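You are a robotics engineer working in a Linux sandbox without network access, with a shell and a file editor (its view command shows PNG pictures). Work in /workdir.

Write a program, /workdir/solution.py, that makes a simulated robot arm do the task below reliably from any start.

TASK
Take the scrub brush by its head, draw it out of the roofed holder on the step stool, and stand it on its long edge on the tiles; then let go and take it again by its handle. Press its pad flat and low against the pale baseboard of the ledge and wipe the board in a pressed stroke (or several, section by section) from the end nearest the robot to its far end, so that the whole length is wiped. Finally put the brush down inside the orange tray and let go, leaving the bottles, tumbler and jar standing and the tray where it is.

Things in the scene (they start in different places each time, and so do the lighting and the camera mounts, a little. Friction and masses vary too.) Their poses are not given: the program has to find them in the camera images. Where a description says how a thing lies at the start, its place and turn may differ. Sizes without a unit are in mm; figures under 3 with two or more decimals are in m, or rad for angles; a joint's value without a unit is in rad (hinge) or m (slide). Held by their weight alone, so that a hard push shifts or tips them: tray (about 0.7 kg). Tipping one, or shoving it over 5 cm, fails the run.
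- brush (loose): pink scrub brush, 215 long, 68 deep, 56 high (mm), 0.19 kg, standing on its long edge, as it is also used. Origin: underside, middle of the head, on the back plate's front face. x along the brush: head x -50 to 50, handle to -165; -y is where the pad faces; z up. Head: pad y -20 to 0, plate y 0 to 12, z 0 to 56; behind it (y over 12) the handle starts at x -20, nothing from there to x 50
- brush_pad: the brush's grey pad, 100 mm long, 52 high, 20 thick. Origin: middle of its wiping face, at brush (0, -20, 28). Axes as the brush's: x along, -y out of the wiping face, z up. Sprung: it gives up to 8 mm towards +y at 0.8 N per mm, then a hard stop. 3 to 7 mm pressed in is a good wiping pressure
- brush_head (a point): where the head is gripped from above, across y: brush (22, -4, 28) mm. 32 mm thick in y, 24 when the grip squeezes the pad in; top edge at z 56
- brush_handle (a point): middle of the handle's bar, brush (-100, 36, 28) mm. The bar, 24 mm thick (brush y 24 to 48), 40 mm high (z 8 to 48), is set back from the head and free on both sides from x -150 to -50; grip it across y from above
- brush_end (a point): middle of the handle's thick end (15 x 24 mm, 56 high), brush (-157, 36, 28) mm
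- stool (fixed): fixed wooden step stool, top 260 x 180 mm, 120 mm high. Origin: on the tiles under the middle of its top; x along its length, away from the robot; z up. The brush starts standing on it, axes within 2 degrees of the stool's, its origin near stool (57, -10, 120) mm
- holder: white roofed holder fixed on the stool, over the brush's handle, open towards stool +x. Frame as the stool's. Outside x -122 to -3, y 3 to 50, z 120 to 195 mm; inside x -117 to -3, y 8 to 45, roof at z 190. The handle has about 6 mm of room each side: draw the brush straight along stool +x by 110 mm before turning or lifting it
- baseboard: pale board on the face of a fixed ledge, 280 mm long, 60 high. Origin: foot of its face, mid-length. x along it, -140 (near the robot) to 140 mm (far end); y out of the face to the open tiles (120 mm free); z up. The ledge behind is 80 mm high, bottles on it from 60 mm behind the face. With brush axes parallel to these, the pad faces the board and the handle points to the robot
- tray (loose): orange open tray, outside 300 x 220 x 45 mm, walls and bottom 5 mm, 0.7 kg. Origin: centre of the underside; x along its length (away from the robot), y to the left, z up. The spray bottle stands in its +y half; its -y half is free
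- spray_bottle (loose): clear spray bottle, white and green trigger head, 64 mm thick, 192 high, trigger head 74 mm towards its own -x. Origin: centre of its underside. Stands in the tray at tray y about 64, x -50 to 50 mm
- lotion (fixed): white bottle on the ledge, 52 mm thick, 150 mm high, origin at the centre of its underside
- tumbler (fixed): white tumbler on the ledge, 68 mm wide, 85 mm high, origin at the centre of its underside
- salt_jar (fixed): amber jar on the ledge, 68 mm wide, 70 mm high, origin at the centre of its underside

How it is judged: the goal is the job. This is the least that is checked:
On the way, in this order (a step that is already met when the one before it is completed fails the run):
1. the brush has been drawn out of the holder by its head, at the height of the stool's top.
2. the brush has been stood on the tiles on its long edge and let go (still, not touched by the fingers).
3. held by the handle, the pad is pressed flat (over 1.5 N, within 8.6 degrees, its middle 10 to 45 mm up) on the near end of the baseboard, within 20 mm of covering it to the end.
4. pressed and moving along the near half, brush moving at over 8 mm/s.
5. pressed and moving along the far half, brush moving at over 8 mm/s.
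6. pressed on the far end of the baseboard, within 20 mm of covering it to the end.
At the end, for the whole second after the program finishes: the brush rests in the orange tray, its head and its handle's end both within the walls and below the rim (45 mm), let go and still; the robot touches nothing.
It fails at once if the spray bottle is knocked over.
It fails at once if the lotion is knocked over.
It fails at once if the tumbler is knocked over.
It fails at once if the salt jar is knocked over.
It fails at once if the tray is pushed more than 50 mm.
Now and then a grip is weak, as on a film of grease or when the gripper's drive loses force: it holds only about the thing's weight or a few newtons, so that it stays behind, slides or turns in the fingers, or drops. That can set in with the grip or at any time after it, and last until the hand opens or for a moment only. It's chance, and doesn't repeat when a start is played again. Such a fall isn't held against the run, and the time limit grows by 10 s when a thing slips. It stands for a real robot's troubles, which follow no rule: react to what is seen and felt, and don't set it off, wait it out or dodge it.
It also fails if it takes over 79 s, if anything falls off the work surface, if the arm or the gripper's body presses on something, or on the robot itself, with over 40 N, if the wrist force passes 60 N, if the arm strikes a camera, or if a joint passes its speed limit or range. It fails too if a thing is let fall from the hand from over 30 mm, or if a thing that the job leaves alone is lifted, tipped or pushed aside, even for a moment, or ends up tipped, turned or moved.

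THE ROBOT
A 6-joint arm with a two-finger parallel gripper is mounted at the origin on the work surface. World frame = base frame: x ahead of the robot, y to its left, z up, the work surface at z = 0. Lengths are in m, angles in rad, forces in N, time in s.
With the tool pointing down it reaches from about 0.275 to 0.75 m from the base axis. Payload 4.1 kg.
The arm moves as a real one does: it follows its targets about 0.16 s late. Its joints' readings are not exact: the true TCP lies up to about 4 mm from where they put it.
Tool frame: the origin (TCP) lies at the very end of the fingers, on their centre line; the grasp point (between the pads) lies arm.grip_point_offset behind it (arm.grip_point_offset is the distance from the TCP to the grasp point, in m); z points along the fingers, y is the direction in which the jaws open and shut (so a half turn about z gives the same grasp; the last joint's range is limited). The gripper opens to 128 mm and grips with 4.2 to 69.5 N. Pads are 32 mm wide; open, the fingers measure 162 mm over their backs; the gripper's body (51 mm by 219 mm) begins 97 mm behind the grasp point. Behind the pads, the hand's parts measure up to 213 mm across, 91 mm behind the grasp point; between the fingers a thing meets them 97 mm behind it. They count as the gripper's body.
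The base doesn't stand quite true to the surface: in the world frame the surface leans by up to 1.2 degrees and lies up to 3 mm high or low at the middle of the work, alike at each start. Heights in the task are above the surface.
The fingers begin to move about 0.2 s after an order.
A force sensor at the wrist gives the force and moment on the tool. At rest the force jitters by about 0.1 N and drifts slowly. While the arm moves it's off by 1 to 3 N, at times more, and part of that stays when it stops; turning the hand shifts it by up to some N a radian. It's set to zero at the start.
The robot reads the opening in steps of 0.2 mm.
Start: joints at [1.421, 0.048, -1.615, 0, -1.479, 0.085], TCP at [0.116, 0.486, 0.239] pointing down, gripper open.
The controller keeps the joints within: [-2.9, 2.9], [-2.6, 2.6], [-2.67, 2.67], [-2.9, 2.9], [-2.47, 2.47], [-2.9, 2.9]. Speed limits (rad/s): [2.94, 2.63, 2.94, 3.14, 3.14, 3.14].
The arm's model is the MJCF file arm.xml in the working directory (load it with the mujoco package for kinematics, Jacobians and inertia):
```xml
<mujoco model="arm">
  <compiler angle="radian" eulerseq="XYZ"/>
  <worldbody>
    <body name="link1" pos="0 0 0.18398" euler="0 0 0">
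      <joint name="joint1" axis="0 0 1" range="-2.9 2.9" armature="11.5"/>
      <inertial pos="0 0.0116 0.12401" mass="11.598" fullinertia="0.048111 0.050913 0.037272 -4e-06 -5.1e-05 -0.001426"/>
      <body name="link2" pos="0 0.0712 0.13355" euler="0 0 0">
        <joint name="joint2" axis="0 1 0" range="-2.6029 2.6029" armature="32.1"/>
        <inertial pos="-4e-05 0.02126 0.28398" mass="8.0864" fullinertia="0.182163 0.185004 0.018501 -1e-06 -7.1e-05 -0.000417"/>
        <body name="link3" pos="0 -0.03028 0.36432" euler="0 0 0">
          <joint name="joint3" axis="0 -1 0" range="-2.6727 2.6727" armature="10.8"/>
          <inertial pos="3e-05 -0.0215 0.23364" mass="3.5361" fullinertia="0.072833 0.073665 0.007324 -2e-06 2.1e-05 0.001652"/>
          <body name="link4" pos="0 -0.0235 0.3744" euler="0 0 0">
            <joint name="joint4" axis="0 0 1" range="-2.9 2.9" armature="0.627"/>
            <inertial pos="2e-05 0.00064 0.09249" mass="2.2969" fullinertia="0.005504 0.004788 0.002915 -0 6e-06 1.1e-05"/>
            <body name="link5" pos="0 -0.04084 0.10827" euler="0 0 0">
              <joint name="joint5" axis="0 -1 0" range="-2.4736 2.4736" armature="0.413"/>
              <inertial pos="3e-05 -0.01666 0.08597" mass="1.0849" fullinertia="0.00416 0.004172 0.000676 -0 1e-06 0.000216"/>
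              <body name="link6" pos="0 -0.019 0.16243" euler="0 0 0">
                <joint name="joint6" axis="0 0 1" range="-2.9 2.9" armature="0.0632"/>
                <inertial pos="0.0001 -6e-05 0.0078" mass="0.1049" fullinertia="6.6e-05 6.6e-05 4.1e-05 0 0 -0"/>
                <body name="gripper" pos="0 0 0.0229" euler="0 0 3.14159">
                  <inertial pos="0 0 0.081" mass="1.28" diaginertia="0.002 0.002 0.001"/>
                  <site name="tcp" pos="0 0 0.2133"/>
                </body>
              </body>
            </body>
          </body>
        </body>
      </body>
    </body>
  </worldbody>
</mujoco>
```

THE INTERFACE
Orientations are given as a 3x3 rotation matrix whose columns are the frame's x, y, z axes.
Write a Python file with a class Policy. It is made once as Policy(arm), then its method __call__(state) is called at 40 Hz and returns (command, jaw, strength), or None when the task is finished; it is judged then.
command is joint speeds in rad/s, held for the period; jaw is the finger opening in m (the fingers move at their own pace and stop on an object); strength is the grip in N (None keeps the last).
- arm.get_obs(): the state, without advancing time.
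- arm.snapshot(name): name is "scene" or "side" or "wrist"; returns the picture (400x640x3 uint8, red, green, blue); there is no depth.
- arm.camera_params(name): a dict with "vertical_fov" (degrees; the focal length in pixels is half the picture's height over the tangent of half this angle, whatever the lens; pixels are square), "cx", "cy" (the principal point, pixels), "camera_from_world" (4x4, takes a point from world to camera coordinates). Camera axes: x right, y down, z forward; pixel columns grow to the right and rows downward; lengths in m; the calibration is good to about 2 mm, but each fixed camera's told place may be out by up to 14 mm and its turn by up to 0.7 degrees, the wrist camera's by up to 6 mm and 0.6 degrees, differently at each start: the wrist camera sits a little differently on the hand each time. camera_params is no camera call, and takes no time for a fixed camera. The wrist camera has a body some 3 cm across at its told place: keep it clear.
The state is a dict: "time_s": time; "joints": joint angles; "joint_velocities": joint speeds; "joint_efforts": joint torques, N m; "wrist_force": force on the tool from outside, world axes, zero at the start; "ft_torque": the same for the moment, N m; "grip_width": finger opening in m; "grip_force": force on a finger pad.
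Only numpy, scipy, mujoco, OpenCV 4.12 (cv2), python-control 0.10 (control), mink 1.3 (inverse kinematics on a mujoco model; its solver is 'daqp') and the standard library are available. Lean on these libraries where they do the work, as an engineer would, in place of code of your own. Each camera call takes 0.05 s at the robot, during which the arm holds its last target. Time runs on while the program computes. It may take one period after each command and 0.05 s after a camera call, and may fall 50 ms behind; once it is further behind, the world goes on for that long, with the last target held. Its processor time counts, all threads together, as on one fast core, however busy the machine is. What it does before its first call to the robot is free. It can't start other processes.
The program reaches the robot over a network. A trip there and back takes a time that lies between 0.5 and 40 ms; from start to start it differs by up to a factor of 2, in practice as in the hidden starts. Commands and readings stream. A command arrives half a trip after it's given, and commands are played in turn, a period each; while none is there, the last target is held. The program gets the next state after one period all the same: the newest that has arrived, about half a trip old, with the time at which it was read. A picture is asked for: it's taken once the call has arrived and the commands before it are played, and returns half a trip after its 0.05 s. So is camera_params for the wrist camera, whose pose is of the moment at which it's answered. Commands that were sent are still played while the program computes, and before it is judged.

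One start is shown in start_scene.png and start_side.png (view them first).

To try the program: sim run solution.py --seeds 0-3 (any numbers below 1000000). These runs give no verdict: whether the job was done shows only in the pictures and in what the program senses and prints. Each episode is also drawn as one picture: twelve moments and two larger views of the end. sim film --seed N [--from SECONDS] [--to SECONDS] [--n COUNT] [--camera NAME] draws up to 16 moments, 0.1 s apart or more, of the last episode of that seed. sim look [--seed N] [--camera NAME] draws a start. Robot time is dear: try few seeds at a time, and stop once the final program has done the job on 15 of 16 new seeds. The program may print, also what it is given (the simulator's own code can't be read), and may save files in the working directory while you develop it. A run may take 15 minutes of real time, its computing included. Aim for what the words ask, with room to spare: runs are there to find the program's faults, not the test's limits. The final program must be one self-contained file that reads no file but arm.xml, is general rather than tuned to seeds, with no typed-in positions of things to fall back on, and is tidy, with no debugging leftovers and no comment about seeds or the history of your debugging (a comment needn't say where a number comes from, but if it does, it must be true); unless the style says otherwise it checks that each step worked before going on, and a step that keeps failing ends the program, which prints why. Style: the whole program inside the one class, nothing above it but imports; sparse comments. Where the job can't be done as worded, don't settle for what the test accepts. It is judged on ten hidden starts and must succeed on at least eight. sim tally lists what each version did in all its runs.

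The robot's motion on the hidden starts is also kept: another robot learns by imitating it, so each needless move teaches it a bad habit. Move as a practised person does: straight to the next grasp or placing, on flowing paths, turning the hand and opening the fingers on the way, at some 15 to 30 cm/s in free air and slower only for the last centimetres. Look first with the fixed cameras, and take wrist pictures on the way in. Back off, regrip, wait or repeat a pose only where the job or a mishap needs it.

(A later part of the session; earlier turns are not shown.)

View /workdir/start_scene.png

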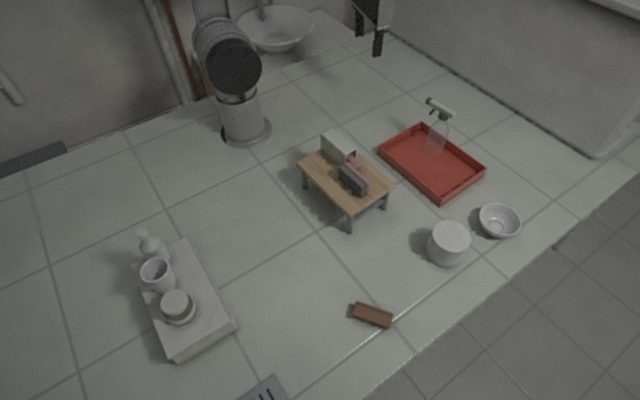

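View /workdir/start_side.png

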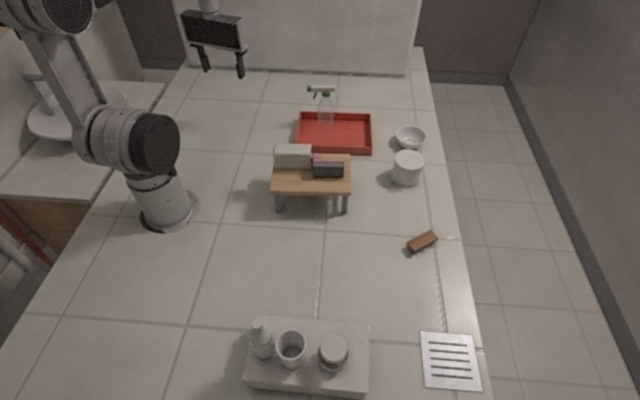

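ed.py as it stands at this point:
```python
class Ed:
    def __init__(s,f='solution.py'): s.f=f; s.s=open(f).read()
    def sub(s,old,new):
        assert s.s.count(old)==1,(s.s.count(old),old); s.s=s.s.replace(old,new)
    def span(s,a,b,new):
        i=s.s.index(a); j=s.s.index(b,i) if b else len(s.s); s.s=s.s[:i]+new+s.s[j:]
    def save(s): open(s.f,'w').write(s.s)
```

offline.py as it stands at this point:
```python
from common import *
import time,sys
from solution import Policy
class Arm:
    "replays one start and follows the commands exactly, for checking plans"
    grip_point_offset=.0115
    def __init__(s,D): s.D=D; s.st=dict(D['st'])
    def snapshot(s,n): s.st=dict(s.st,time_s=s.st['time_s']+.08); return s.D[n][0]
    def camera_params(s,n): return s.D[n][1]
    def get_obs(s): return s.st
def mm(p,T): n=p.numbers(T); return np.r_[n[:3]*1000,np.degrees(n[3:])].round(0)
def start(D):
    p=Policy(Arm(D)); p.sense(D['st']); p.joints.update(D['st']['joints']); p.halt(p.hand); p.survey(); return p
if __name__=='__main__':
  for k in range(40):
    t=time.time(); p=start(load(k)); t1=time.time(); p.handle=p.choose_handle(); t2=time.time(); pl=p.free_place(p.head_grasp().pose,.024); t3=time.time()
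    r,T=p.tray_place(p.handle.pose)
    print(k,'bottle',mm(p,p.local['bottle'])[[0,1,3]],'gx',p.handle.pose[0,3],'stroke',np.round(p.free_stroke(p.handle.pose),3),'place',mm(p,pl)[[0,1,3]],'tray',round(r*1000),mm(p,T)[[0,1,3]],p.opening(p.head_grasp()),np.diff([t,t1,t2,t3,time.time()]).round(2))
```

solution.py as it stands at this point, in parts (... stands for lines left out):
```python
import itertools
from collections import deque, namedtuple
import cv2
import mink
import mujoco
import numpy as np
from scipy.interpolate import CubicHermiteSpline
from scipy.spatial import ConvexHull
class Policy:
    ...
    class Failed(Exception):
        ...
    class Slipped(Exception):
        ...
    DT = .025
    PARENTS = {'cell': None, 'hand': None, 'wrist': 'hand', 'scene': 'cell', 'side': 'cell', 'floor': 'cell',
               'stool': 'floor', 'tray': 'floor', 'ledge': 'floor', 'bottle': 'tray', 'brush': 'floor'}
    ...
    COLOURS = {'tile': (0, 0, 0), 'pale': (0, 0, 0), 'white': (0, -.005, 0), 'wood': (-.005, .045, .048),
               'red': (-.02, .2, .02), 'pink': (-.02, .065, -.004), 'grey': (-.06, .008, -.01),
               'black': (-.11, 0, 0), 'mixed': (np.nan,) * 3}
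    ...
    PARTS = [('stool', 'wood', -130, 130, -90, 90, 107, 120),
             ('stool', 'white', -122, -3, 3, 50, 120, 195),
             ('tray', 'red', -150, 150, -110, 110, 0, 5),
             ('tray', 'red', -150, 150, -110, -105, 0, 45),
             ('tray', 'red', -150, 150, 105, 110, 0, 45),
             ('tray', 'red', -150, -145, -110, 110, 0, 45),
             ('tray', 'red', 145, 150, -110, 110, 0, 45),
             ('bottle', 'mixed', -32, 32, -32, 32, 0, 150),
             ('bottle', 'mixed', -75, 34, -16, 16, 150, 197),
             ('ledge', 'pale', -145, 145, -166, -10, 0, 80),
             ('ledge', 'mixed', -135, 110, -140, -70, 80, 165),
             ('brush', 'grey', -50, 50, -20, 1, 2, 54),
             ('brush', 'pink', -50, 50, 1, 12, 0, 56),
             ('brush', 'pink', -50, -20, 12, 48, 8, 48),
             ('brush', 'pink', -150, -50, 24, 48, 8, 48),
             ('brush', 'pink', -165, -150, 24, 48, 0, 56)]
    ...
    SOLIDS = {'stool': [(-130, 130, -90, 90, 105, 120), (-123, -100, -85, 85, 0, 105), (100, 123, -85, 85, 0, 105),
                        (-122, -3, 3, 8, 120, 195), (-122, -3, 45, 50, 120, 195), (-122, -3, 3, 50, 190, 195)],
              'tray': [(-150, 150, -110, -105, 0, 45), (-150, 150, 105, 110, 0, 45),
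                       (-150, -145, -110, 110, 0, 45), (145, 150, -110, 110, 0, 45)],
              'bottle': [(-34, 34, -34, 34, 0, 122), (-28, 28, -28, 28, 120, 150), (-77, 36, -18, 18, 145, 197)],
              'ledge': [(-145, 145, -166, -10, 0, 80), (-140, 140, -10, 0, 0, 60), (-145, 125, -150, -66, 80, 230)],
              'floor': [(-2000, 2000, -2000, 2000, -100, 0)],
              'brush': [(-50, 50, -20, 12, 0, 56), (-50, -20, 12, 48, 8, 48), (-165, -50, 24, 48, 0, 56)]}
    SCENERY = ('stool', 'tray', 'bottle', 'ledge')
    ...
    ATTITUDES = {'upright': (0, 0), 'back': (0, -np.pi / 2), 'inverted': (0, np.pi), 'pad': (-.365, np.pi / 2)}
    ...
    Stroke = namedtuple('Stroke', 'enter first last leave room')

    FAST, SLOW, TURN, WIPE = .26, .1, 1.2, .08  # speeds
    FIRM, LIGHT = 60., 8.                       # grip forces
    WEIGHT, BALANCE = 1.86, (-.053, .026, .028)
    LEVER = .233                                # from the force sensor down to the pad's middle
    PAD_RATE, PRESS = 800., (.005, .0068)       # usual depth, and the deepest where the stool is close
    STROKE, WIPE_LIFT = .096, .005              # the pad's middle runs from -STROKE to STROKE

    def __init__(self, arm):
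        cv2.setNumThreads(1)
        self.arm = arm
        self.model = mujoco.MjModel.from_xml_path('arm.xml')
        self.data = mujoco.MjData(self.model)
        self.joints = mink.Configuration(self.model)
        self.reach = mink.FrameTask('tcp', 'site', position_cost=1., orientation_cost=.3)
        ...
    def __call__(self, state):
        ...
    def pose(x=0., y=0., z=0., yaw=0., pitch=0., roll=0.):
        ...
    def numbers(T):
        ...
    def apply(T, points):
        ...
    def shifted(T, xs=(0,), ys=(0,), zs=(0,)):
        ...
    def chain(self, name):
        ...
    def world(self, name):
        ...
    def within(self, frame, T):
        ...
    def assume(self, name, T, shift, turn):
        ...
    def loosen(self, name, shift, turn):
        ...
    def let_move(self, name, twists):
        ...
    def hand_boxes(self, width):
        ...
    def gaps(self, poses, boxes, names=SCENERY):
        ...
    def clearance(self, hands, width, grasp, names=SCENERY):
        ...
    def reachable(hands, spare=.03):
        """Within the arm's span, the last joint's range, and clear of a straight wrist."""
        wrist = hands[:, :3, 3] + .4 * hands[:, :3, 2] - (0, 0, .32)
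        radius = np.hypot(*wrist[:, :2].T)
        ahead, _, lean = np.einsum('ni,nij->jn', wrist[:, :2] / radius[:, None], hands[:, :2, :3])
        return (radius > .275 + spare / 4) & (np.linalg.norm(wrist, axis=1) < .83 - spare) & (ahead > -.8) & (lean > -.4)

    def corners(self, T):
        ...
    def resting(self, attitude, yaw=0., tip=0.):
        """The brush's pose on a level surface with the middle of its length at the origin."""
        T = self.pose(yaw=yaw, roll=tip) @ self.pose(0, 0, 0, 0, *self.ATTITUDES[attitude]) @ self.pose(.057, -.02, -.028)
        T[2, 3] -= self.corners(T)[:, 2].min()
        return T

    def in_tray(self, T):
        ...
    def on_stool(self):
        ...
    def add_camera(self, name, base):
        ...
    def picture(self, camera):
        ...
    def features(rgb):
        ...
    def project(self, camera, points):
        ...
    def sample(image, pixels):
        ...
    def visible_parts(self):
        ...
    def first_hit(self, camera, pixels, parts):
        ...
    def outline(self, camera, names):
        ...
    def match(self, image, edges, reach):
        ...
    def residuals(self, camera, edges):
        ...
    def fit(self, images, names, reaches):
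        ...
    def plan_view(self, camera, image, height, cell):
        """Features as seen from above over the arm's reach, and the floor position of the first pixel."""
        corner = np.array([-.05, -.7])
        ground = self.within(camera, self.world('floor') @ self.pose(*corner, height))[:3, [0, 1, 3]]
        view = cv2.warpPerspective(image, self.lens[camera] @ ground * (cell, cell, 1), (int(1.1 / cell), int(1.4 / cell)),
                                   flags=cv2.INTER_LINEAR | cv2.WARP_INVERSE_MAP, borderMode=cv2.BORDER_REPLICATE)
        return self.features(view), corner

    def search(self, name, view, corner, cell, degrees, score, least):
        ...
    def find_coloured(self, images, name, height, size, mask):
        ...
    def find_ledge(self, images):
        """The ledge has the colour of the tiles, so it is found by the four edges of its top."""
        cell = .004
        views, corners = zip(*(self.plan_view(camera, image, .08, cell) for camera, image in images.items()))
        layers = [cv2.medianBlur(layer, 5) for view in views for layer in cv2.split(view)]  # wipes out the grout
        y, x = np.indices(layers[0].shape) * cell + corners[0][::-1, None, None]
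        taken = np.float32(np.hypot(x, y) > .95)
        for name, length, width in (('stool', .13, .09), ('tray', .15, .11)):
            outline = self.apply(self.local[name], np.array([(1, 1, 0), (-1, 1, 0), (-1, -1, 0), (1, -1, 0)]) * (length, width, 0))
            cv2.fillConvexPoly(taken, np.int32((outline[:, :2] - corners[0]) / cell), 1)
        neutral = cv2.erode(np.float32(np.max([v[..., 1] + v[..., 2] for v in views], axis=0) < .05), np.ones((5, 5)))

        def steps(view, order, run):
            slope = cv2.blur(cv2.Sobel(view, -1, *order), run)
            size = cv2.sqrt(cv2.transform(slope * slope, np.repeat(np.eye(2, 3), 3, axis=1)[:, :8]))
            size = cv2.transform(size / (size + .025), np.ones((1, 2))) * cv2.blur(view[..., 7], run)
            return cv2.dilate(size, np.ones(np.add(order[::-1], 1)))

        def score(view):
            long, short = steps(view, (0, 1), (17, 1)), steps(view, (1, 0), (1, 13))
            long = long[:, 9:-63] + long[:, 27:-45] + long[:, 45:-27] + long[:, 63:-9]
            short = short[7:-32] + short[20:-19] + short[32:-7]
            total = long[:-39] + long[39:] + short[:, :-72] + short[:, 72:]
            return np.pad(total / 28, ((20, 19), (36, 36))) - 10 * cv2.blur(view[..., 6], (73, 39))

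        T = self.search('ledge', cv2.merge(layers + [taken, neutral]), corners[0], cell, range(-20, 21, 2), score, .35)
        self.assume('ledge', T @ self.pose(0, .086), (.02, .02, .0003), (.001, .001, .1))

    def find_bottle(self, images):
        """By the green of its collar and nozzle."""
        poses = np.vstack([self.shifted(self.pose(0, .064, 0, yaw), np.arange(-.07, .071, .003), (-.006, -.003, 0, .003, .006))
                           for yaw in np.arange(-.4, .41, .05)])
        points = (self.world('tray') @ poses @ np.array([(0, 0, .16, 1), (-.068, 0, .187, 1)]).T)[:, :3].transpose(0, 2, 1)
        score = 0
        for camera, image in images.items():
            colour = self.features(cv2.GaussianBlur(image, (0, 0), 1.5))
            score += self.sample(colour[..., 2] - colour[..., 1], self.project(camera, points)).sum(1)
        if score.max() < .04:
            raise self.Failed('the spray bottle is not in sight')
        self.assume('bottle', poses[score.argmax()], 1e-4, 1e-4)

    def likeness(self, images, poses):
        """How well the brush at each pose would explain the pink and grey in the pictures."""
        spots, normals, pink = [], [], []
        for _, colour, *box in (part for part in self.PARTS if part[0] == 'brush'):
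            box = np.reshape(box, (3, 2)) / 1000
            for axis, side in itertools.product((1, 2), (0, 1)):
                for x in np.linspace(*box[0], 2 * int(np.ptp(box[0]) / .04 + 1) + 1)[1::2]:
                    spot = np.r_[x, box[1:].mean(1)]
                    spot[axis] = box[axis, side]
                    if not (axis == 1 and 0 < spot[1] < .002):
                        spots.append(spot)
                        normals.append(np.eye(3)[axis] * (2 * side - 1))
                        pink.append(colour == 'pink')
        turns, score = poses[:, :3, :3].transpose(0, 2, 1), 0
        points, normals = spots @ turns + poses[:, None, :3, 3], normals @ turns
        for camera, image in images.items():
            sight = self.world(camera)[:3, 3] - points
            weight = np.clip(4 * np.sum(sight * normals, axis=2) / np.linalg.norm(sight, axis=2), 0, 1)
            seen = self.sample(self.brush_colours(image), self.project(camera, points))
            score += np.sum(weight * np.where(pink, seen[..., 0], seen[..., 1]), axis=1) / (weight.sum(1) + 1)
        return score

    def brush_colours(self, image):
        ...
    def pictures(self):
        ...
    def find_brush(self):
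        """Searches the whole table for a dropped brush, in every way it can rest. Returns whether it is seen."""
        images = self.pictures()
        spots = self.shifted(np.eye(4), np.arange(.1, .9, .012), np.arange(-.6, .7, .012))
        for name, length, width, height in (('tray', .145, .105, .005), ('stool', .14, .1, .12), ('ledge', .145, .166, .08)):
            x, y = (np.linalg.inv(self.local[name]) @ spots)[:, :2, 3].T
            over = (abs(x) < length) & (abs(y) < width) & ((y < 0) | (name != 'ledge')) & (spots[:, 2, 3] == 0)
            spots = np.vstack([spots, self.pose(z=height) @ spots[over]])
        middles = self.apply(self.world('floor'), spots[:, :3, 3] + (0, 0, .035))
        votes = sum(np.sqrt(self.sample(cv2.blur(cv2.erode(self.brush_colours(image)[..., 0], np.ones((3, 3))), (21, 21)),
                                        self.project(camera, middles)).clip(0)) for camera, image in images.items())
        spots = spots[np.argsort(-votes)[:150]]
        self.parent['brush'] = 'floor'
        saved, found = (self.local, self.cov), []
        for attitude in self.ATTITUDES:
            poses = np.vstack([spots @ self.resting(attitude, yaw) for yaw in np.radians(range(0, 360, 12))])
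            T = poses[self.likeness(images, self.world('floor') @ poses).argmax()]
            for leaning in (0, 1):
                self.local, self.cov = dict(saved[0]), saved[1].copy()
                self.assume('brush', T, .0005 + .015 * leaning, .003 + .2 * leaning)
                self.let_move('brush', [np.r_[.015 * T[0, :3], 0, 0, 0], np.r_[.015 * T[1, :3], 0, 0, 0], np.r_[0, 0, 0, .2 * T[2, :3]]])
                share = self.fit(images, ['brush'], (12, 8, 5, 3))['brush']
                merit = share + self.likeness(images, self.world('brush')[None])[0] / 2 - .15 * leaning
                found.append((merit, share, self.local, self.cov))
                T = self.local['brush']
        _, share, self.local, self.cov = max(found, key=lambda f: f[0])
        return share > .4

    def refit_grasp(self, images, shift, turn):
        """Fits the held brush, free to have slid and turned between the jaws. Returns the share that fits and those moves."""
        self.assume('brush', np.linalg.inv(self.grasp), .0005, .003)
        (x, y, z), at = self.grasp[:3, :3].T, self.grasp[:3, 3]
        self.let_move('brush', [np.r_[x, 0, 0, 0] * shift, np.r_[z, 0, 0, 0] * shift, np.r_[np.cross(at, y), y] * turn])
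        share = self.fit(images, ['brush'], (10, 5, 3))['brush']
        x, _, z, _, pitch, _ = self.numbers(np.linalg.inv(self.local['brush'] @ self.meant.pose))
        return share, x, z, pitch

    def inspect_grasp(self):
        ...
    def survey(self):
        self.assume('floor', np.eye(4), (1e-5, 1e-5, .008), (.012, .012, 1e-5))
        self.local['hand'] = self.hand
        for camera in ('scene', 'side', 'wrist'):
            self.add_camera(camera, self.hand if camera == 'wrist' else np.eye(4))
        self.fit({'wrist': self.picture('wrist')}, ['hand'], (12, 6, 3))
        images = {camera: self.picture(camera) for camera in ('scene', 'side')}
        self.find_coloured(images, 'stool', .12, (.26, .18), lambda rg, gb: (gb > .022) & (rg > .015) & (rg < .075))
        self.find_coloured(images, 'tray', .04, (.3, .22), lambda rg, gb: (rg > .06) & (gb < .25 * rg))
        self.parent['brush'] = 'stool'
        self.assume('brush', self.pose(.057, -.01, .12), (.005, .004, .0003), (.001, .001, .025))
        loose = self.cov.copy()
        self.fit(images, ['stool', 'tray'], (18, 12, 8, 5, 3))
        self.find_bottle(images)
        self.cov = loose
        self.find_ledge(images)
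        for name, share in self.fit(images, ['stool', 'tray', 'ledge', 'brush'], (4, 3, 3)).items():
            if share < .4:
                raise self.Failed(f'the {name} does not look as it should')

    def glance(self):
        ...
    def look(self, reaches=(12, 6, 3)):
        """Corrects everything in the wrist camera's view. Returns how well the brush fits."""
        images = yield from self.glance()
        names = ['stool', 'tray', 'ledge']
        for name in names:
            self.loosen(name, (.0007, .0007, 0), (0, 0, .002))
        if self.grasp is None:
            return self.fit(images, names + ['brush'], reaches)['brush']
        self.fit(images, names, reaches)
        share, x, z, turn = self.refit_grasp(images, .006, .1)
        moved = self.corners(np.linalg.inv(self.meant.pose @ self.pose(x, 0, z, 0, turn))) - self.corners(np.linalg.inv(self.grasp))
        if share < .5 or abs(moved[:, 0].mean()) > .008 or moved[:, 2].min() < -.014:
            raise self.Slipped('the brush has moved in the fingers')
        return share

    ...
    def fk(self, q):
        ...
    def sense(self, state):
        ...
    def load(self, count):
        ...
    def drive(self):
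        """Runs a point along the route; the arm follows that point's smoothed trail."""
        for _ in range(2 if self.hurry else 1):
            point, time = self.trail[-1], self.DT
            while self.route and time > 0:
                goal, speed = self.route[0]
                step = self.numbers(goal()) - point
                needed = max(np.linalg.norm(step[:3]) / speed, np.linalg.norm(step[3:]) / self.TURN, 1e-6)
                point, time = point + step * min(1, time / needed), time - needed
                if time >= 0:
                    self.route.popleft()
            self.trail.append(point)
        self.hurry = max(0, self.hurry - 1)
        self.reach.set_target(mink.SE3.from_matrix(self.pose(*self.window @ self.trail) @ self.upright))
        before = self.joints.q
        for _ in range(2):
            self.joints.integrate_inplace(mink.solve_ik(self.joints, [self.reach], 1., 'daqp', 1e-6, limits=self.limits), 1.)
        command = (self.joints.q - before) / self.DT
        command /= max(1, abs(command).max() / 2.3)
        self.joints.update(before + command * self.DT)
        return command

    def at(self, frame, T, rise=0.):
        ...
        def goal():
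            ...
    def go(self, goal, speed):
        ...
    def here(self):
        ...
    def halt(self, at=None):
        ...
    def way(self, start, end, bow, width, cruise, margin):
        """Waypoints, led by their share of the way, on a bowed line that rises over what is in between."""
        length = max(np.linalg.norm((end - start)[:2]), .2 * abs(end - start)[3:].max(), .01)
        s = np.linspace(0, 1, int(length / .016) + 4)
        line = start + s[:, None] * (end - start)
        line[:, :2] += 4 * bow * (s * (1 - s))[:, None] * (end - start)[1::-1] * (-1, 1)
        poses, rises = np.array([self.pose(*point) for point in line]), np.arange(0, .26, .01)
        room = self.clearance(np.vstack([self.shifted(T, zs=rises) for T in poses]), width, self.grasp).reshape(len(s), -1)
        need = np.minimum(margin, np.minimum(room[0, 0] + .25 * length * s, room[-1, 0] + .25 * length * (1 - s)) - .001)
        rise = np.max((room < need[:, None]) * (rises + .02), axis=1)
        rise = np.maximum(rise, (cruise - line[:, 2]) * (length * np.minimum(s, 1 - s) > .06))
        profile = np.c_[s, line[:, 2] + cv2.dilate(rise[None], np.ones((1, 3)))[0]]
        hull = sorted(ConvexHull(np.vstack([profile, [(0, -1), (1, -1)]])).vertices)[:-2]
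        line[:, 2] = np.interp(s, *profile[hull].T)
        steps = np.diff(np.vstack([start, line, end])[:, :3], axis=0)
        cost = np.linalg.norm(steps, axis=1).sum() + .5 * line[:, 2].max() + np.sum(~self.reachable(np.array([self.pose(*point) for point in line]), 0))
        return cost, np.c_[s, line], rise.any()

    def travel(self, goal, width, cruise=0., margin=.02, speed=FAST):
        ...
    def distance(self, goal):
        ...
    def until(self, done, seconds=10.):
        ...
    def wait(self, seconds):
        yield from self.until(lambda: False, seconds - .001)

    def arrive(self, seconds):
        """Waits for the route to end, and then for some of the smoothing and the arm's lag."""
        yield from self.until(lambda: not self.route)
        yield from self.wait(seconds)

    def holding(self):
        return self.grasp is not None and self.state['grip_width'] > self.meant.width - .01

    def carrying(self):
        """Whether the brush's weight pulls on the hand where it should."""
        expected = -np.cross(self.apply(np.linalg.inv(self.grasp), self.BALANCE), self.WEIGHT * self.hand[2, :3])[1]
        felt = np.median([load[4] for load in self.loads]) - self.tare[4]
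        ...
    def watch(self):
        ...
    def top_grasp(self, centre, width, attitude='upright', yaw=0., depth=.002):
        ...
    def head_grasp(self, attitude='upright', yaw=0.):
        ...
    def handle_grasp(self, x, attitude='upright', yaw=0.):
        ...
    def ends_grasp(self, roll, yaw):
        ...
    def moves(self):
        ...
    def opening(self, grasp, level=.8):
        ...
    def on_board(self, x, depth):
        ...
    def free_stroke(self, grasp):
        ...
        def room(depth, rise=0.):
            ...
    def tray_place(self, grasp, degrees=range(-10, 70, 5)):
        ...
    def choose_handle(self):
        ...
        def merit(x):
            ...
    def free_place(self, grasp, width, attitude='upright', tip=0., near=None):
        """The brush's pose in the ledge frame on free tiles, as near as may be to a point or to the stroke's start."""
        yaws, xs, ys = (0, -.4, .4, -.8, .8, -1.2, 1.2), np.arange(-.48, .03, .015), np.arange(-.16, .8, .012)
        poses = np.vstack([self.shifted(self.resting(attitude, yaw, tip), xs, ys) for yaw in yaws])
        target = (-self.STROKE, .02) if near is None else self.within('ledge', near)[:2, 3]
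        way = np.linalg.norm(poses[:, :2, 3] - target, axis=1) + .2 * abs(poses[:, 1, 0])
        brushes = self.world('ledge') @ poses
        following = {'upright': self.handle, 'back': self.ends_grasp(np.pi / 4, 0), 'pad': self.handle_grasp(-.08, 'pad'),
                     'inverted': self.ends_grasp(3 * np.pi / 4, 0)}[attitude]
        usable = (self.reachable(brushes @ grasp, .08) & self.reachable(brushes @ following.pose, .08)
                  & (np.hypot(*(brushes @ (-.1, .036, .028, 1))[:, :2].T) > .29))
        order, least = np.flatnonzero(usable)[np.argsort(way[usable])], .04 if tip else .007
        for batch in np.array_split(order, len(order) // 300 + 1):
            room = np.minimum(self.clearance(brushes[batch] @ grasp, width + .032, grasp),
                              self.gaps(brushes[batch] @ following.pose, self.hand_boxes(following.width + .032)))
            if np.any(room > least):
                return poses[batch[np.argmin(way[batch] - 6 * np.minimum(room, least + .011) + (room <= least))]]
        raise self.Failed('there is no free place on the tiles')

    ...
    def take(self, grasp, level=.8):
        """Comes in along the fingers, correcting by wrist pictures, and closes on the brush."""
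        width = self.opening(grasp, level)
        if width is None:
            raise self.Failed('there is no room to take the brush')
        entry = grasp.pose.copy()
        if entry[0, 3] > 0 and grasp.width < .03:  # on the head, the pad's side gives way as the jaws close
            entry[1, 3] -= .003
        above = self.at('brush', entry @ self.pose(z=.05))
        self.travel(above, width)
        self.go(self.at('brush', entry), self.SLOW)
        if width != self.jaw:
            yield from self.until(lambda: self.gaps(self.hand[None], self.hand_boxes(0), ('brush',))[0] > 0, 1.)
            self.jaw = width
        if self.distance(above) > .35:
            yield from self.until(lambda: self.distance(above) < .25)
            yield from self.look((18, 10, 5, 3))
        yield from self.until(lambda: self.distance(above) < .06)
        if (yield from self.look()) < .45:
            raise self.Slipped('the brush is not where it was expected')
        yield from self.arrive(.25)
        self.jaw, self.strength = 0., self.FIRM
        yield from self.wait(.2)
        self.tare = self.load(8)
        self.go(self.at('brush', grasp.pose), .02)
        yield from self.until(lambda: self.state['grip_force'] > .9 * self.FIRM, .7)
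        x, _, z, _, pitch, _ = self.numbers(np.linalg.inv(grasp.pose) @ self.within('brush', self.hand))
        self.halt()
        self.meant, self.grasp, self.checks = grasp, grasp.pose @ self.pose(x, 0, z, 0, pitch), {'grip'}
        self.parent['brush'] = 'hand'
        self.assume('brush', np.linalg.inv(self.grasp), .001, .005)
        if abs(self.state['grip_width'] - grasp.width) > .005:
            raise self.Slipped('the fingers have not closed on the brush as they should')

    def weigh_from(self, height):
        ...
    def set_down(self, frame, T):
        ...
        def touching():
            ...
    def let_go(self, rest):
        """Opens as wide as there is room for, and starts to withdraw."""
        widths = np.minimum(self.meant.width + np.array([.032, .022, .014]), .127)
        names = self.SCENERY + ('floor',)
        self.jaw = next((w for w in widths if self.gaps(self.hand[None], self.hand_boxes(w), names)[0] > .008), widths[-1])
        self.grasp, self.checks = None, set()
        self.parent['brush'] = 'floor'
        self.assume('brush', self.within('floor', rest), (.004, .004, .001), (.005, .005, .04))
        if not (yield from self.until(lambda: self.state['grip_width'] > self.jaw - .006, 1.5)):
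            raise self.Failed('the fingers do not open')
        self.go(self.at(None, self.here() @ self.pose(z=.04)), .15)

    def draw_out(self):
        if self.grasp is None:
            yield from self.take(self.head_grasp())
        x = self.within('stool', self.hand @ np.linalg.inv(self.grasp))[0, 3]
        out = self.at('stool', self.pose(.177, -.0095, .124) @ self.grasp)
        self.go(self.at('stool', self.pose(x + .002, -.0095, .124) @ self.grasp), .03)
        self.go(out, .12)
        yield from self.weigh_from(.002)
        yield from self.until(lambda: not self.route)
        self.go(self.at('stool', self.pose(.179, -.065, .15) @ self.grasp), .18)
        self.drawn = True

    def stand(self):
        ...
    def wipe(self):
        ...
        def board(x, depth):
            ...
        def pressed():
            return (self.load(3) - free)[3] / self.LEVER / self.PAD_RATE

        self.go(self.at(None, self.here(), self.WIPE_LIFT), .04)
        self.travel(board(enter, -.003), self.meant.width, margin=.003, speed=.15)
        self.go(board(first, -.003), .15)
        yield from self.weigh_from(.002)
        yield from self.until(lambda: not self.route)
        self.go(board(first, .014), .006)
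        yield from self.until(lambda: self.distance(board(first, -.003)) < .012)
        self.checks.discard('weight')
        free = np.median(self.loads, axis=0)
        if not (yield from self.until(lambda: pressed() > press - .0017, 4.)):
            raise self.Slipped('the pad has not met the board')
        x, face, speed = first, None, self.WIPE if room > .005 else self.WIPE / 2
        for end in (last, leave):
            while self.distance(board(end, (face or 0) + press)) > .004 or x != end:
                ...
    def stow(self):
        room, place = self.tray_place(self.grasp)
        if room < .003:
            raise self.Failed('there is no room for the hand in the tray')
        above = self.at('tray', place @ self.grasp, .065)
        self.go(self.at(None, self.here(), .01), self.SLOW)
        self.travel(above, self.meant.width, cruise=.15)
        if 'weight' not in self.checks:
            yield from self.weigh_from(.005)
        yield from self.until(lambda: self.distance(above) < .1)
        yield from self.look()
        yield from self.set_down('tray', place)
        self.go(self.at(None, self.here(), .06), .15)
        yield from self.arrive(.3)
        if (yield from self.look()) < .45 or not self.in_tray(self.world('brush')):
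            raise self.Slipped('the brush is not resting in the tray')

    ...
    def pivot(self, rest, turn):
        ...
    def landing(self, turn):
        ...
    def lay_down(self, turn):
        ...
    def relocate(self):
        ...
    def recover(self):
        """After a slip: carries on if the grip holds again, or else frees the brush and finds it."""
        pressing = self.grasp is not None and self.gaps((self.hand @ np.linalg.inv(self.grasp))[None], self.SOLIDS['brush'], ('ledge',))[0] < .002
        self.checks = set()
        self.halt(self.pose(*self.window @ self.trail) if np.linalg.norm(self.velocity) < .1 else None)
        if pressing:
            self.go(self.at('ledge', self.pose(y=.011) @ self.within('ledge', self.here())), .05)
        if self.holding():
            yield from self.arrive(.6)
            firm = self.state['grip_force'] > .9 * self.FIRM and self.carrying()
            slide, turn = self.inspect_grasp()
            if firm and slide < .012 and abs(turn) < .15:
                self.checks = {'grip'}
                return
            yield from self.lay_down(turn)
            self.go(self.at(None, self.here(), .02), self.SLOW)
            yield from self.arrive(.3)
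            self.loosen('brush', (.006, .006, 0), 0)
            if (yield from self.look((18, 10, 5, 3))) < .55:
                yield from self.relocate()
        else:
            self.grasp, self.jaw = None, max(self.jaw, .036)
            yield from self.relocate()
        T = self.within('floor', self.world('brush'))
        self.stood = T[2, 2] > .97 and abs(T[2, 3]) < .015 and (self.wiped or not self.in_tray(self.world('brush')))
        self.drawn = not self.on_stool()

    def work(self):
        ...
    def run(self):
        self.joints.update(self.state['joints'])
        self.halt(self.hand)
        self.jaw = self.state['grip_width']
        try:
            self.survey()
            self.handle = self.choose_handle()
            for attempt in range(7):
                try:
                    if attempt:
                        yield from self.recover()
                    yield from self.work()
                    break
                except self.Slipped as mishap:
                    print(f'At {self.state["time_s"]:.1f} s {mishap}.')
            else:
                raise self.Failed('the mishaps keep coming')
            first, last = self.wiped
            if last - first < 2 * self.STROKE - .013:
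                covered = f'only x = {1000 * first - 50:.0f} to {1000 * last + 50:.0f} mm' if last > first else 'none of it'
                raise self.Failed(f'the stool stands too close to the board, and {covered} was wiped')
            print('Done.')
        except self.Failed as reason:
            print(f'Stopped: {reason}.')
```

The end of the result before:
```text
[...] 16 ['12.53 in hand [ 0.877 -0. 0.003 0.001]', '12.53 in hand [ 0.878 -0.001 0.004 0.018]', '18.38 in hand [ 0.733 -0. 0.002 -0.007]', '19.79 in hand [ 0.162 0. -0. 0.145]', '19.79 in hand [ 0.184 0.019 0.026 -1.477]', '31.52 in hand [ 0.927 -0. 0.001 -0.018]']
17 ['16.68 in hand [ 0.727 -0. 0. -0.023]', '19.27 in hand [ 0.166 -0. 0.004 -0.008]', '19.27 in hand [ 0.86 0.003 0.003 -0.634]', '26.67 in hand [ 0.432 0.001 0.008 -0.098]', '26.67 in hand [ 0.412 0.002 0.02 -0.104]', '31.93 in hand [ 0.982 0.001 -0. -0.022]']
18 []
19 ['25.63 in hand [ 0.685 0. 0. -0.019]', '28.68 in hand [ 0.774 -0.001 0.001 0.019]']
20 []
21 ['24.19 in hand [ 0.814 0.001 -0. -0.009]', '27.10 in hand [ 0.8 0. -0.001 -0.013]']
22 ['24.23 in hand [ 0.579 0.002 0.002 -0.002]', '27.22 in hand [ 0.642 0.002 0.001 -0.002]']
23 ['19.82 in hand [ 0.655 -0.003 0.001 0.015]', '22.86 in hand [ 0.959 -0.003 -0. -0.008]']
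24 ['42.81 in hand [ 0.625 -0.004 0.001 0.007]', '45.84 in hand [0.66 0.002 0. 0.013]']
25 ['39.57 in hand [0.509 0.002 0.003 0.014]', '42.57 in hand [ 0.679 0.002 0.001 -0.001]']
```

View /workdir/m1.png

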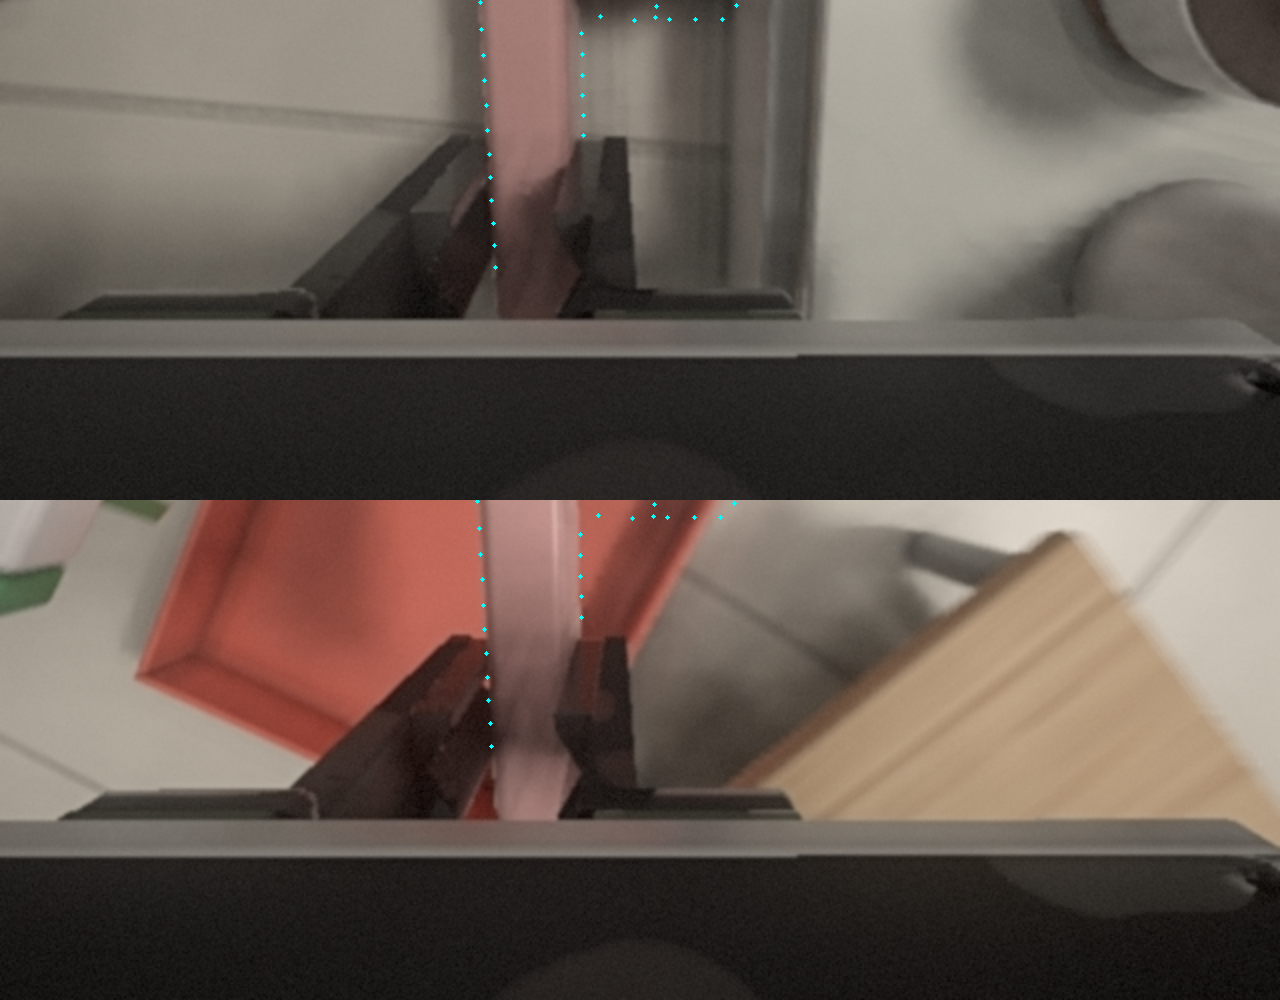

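```bash
cd /workdir && cat > e31.py <<'EOF'
from ed import Ed
e=Ed()
e.sub('''    STROKE, WIPE_LIFT = .096, .005              # the pad's middle runs from -STROKE to STROKE
''','''    STROKE, WIPE_LIFT = .096, .005              # the pad's middle runs from -STROKE to STROKE
    SEEN = .4                                   # least share of a thing's outline that has to fit
''')
e.sub("return share > .4\n","return share > self.SEEN\n")
e.sub("            if share < .4:\n","            if share < self.SEEN:\n")
e.sub("if share < .5 or abs","if share < self.SEEN or abs")
e.sub("if (yield from self.look()) < .45:","if (yield from self.look()) < self.SEEN:")
e.sub("if (yield from self.look()) < .45 or","if (yield from self.look()) < self.SEEN or")
e.sub('''        return (radius > .275 + spare / 4) & (np.linalg.norm(wrist, axis=1) < .83 - spare) & (ahead > -.8) & (lean > -.4)
''','''        spanned = (radius > .275 + spare / 4) & (np.linalg.norm(wrist, axis=1) < .83 - spare)
        return spanned & (ahead > -.8) & (lean > -.4)
''')
e.sub('''        T = self.pose(yaw=yaw, roll=tip) @ self.pose(0, 0, 0, 0, *self.ATTITUDES[attitude]) @ self.pose(.057, -.02, -.028)
''','''        lying = self.pose(0, 0, 0, 0, *self.ATTITUDES[attitude])
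        T = self.pose(yaw=yaw, roll=tip) @ lying @ self.pose(.057, -.02, -.028)
''')
e.sub('''        view = cv2.warpPerspective(image, self.lens[camera] @ ground * (cell, cell, 1), (int(1.1 / cell), int(1.4 / cell)),
''','''        size = (int(1.1 / cell), int(1.4 / cell))
        view = cv2.warpPerspective(image, self.lens[camera] @ ground * (cell, cell, 1), size,
''')
e.sub('''        for name, length, width in (('stool', .13, .09), ('tray', .15, .11)):
            outline = self.apply(self.local[name], np.array([(1, 1, 0), (-1, 1, 0), (-1, -1, 0), (1, -1, 0)]) * (length, width, 0))
''','''        square = np.array([(1, 1, 0), (-1, 1, 0), (-1, -1, 0), (1, -1, 0)])
        for name, length, width in (('stool', .13, .09), ('tray', .15, .11)):
            outline = self.apply(self.local[name], square * (length, width, 0))
''')
e.sub('''        poses = np.vstack([self.shifted(self.pose(0, .064, 0, yaw), np.arange(-.07, .071, .003), (-.006, -.003, 0, .003, .006))
                           for yaw in np.arange(-.4, .41, .05)])
        points = (self.world('tray') @ poses @ np.array([(0, 0, .16, 1), (-.068, 0, .187, 1)]).T)[:, :3].transpose(0, 2, 1)
''','''        xs, ys = np.arange(-.07, .071, .003), np.linspace(-.006, .006, 5)
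        poses = np.vstack([self.shifted(self.pose(0, .064, 0, yaw), xs, ys) for yaw in np.arange(-.4, .41, .05)])
        green = np.array([(0, 0, .16, 1), (-.068, 0, .187, 1)])
        points = (self.world('tray') @ poses @ green.T)[:, :3].transpose(0, 2, 1)
''')
e.sub('''        for name, length, width, height in (('tray', .145, .105, .005), ('stool', .14, .1, .12), ('ledge', .145, .166, .08)):
''','''        tops = (('tray', .145, .105, .005), ('stool', .14, .1, .12), ('ledge', .145, .166, .08))
        for name, length, width, height in tops:
''')
e.sub('''        votes = sum(np.sqrt(self.sample(cv2.blur(cv2.erode(self.brush_colours(image)[..., 0], np.ones((3, 3))), (21, 21)),
                                        self.project(camera, middles)).clip(0)) for camera, image in images.items())
''','''        votes = 0
        for camera, image in images.items():
            pink = cv2.blur(cv2.erode(self.brush_colours(image)[..., 0], np.ones((3, 3))), (21, 21))
            votes += np.sqrt(self.sample(pink, self.project(camera, middles)).clip(0))
''')
e.sub('''                self.let_move('brush', [np.r_[.015 * T[0, :3], 0, 0, 0], np.r_[.015 * T[1, :3], 0, 0, 0], np.r_[0, 0, 0, .2 * T[2, :3]]])
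''','''                x, y, z = T[:3, :3]
                self.let_move('brush', [np.r_[.015 * x, 0, 0, 0], np.r_[.015 * y, 0, 0, 0], np.r_[0, 0, 0, .2 * z]])
''')
e.sub('''"""Fits the held brush, free to have slid and turned between the jaws. Returns the share that fits and those moves."""''',
      '''"""Fits the held brush, free to slide and turn between the jaws. Returns the share that fits and the moves."""''')
e.sub('''        moved = self.corners(np.linalg.inv(self.meant.pose @ self.pose(x, 0, z, 0, turn))) - self.corners(np.linalg.inv(self.grasp))
''','''        seen = self.meant.pose @ self.pose(x, 0, z, 0, turn)
        moved = self.corners(np.linalg.inv(seen)) - self.corners(np.linalg.inv(self.grasp))
''')
e.sub('''            self.joints.integrate_inplace(mink.solve_ik(self.joints, [self.reach], 1., 'daqp', 1e-6, limits=self.limits), 1.)
''','''            change = mink.solve_ik(self.joints, [self.reach], 1., 'daqp', 1e-6, limits=self.limits)
            self.joints.integrate_inplace(change, 1.)
''')
e.sub('''        room = self.clearance(np.vstack([self.shifted(T, zs=rises) for T in poses]), width, self.grasp).reshape(len(s), -1)
        need = np.minimum(margin, np.minimum(room[0, 0] + .25 * length * s, room[-1, 0] + .25 * length * (1 - s)) - .001)
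''','''        hands = np.vstack([self.shifted(T, zs=rises) for T in poses])
        room = self.clearance(hands, width, self.grasp).reshape(len(s), -1)
        funnel = np.minimum(room[0, 0] + .25 * length * s, room[-1, 0] + .25 * length * (1 - s))
        need = np.minimum(margin, funnel - .001)
''')
e.sub('''        cost = np.linalg.norm(steps, axis=1).sum() + .5 * line[:, 2].max() + np.sum(~self.reachable(np.array([self.pose(*point) for point in line]), 0))
''','''        beyond = np.sum(~self.reachable(np.array([self.pose(*point) for point in line]), 0))
        cost = np.linalg.norm(steps, axis=1).sum() + .5 * line[:, 2].max() + beyond
''')
e.sub('''        following = {'upright': self.handle, 'back': self.ends_grasp(np.pi / 4, 0), 'pad': self.handle_grasp(-.08, 'pad'),
                     'inverted': self.ends_grasp(3 * np.pi / 4, 0)}[attitude]
''','''        following = {'upright': self.handle, 'back': self.ends_grasp(np.pi / 4, 0),
                     'pad': self.handle_grasp(-.08, 'pad'), 'inverted': self.ends_grasp(3 * np.pi / 4, 0)}[attitude]
''')
e.sub('''        names = self.SCENERY + ('floor',)
        self.jaw = next((w for w in widths if self.gaps(self.hand[None], self.hand_boxes(w), names)[0] > .008), widths[-1])
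''','''        rooms = [self.gaps(self.hand[None], self.hand_boxes(w), self.SCENERY + ('floor',))[0] for w in widths]
        self.jaw = next((w for w, room in zip(widths, rooms) if room > .008), widths[-1])
''')
e.sub('''        pressing = self.grasp is not None and self.gaps((self.hand @ np.linalg.inv(self.grasp))[None], self.SOLIDS['brush'], ('ledge',))[0] < .002
''','''        pressing = self.grasp is not None and self.gaps(self.held()[None], self.SOLIDS['brush'], ('ledge',))[0] < .002
''')
e.sub('''    def holding(self):
''','''    def held(self):
        return self.hand @ np.linalg.inv(self.grasp)

    def holding(self):
''')
e.sub('''                covered = f'only x = {1000 * first - 50:.0f} to {1000 * last + 50:.0f} mm' if last > first else 'none of it'
''','''                stretch = f'only x = {1000 * first - 50:.0f} to {1000 * last + 50:.0f} mm'
                covered = stretch if last > first else 'none of it'
''')
e.save()
s=open('solution.py').read()
s=s.replace("', self.hand @ np.linalg.inv(self.grasp))","', self.held())")
open('solution.py','w').write(s)
EOF
python e31.py; awk 'length>120{print NR": "length}' solution.py; python -m pyflakes solution.py; grep -n "held()" solution.py; grep -c '"""' solution.py; grep -c '# ' solution.py; OMP_NUM_THREADS=1 timeout 900 python offline.py 2>&1 | tail -42 | cut -c1-200
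```

```text
917:        x = self.within('stool', self.held())[0, 3]
972:                felt = .02 - self.within('ledge', self.held())[1, 3] - pressed()
1041:            x = self.within('stool', self.held())[0, 3]
1074:        pressing = self.grasp is not None and self.gaps(self.held()[None], self.SOLIDS['brush'], ('ledge',))[0] < .002
59
23
0 bottle [-10.  64.   3.] gx -0.124 stroke [0. 0. 0. 0. 0.] place [-273. -108.    0.] tray 17 [ 41. -18.  30.] 0.056 [0.27 0.04 0.03 0.03]
1 bottle [20. 67. -9.] gx -0.108 stroke [-0.096 -0.096  0.096  0.096  0.041] place [-108.   72.    0.] tray 23 [ 48. -28.  25.] 0.056 [0.26 0.04 0.01 0.03]
2 bottle [ 38.  61. -14.] gx -0.108 stroke [-0.096 -0.096  0.096  0.096  0.013] place [-93.  60.   0.] tray 21 [ 48. -49.  15.] 0.056 [0.24 0.04 0.01 0.03]
3 bottle [  8.  61. -14.] gx -0.108 stroke [-0.096 -0.096  0.096  0.096  0.066] place [-93.  60.   0.] tray 19 [ 41. -23.  30.] 0.056 [0.25 0.04 0.01 0.03]
4 bottle [38. 61.  6.] gx -0.108 stroke [-0.096 -0.096  0.096  0.096  0.019] place [-108.   60.    0.] tray 21 [ 48. -49.  15.] 0.056 [0.27 0.04 0.01 0.03]
5 bottle [-1. 61. -9.] gx -0.108 stroke [-0.096 -0.096  0.096  0.096  0.048] place [-93.  72.   0.] tray 16 [ 41. -23.  30.] 0.056 [0.27 0.04 0.01 0.03]
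6 bottle [  2.  61. -11.] gx -0.108 stroke [-0.096 -0.096  0.096  0.096  0.013] place [-93.  60.   0.] tray 18 [ 41. -23.  30.] 0.056 [0.27 0.04 0.01 0.03]
7 bottle [-34.  61.   0.] gx -0.124 stroke [-0.096 -0.096  0.096  0.096  0.013] place [-90.  48.  23.] tray 11 [ 34. -13.  35.] 0.056 [0.27 0.04 0.01 0.03]
8 bottle [ 2. 64.  3.] gx -0.108 stroke [-0.096 -0.096  0.096  0.096  0.193] place [-93.  72.   0.] tray 13 [ 35. -28.  30.] 0.056 [0.27 0.04 0.01 0.03]
9 bottle [41. 64. 11.] gx -0.108 stroke [-0.096 -0.096  0.096  0.096  0.058] place [-93.  72.   0.] tray 19 [ 48. -54.  10.] 0.056 [0.26 0.04 0.01 0.03]
10 bottle [-19.  64.  -6.] gx -0.124 stroke [-0.096 -0.096  0.003 -0.057  0.   ] place [-273. -132.    0.] tray 14 [ 41. -18.  30.] 0.056 [0.26 0.04 0.03 0.03]
11 bottle [ 8. 61.  3.] gx -0.108 stroke [-0.096 -0.096  0.096  0.096  0.013] place [-123.   60.    0.] tray 18 [ 41. -23.  30.] 0.056 [0.26 0.04 0.01 0.03]
12 bottle [44. 61. -6.] gx -0.108 stroke [-0.096 -0.096  0.096  0.096  0.092] place [-93.  72.   0.] tray 21 [ 48. -34.  15.] 0.056 [0.26 0.04 0.01 0.03]
13 bottle [50. 61.  9.] gx -0.108 stroke [-0.096 -0.096  0.096  0.096  0.013] place [-93.  60.   0.] tray 18 [ 47. -59.   5.] 0.056 [0.24 0.04 0.01 0.03]
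14 bottle [-49.  61.  -9.] gx -0.08 stroke [0.003 0.003 0.096 0.096 0.013] place [-213.   24.    0.] tray 9 [ 83. -64. -10.] 0.056 [0.26 0.04 0.01 0.03]
15 bottle [29. 61. -6.] gx -0.108 stroke [-0.096 -0.096  0.096  0.096  0.095] place [-93.  72.   0.] tray 18 [ 65. -23.  30.] 0.056 [0.25 0.04 0.01 0.03]
16 bottle [32. 64. -6.] gx -0.108 stroke [-0.096 -0.096  0.096  0.096  0.013] place [-93.  60.   0.] tray 18 [ 48. -54.  15.] 0.056 [0.28 0.04 0.01 0.03]
17 bottle [-13.  61.   0.] gx -0.124 stroke [-0.096 -0.096  0.096  0.096  0.108] place [-93.  72.   0.] tray 13 [ 35. -18.  30.] 0.056 [0.26 0.04 0.01 0.03]
18 bottle [-37.  64.   3.] gx -0.124 stroke [-0.096 -0.096  0.096  0.096  0.093] place [-93.  72.   0.] tray 14 [76. 40. 60.] 0.056 [0.28 0.04 0.01 0.03]
19 bottle [ 2. 61. -6.] gx -0.108 stroke [-0.096 -0.096  0.096  0.096  0.013] place [-153.   60.    0.] tray 17 [ 41. -23.  30.] 0.056 [0.27 0.04 0.01 0.03]
20 bottle [11. 61.  9.] gx -0.108 stroke [-0.096 -0.096  0.096  0.096  0.162] place [-93.  72.   0.] tray 16 [ 41. -23.  30.] 0.056 [0.28 0.04 0.01 0.03]
21 bottle [-4. 64. -3.] gx -0.124 stroke [-0.096 -0.096  0.096  0.096  0.013] place [-93.  60.   0.] tray 17 [ 42. -28.  25.] 0.056 [0.29 0.04 0.01 0.03]
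22 bottle [-49.  64.   0.] gx -0.124 stroke [-0.096 -0.096  0.096  0.096  0.063] place [-93.  72.   0.] tray 14 [64. 40. 60.] 0.056 [0.3  0.04 0.01 0.03]
23 bottle [-7. 64.  3.] gx -0.124 stroke [-0.096 -0.096  0.096  0.096  0.019] place [-93.  60.   0.] tray 17 [ 41. -18.  30.] 0.056 [0.32 0.04 0.01 0.03]
24 bottle [20. 64. -3.] gx -0.108 stroke [-0.096 -0.096  0.096  0.096  0.104] place [-93.  72.   0.] tray 20 [ 48. -33.  25.] 0.056 [0.29 0.04 0.01 0.03]
25 bottle [11. 61. -9.] gx -0.108 stroke [-0.096 -0.096  0.096  0.096  0.031] place [-93.  60.   0.] tray 19 [ 41. -23.  30.] 0.056 [0.29 0.04 0.01 0.03]
26 bottle [-34.  64.   3.] gx -0.124 stroke [-0.096 -0.096  0.096  0.096  0.151] place [-93.  72.   0.] tray 14 [82. 40. 60.] 0.056 [0.28 0.04 0.01 0.03]
27 bottle [11. 61. 11.] gx -0.124 stroke [-0.096 -0.096  0.096  0.096  0.104] place [-93.  72.   0.] tray 18 [ 48. -38.  20.] 0.056 [0.29 0.04 0.01 0.03]
28 bottle [23. 61.  9.] gx -0.108 stroke [-0.096 -0.096  0.096  0.096  0.013] place [-93.  60.   0.] tray 20 [ 48. -33.  25.] 0.056 [0.27 0.04 0.01 0.03]
29 bottle [-40.  61.  -9.] gx -0.124 stroke [-0.096 -0.096  0.096  0.096  0.013] place [-93.  60.   0.] tray 14 [76. 40. 60.] 0.056 [0.25 0.04 0.01 0.03]
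30 bottle [47. 64. -6.] gx -0.108 stroke [-0.096 -0.096  0.096  0.096  0.013] place [-123.   60.    0.] tray 22 [ 48. -54.  10.] 0.056 [0.34 0.04 0.01 0.03]
31 bottle [50. 64.  3.] gx -0.108 stroke [-0.096 -0.096  0.096  0.096  0.182] place [-93.  72.   0.] tray 19 [ 47. -59.   5.] 0.056 [0.37 0.04 0.01 0.03]
32 bottle [ 47.  61. -11.] gx -0.108 stroke [-0.096 -0.096  0.096  0.096  0.103] place [-93.  72.   0.] tray 22 [ 48. -54.  10.] 0.056 [0.27 0.04 0.01 0.02]
33 bottle [-10.  64.  -9.] gx -0.124 stroke [-0.096 -0.096  0.096  0.096  0.033] place [-153.   60.    0.] tray 15 [ 42. -28.  25.] 0.056 [0.23 0.04 0.01 0.02]
34 bottle [23. 58.  0.] gx -0.108 stroke [-0.096 -0.096  0.096  0.096  0.064] place [-93.  60.   0.] tray 20 [ 48. -33.  25.] 0.056 [0.24 0.04 0.01 0.02]
35 bottle [-25.  67.  -6.] gx -0.08 stroke [0.09  0.09  0.096 0.096 0.013] place [-258.  -12.    0.] tray 7 [12.  2. 45.] 0.056 [0.23 0.03 0.02 0.02]
36 bottle [-25.  61. -11.] gx -0.124 stroke [-0.096 -0.096  0.096  0.096  0.16 ] place [-93.  72.   0.] tray 15 [85. 31. 55.] 0.056 [0.24 0.04 0.01 0.03]
37 bottle [-49.  61.   3.] gx -0.124 stroke [-0.096 -0.096  0.096  0.096  0.036] place [-93.  60.   0.] tray 11 [64. 40. 60.] 0.056 [0.3  0.04 0.01 0.03]
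38 bottle [29. 64. -9.] gx -0.108 stroke [-0.096 -0.096  0.096  0.096  0.053] place [-93.  72.   0.] tray 22 [ 48. -38.  20.] 0.056 [0.31 0.04 0.01 0.03]
39 bottle [11. 61. -6.] gx -0.124 stroke [-0.096 -0.096  0.096  0.096  0.061] place [-78.  60.   0.] tray 16 [ 42. -28.  20.] 0.056 [0.28 0.04 0.01 0.03]
```

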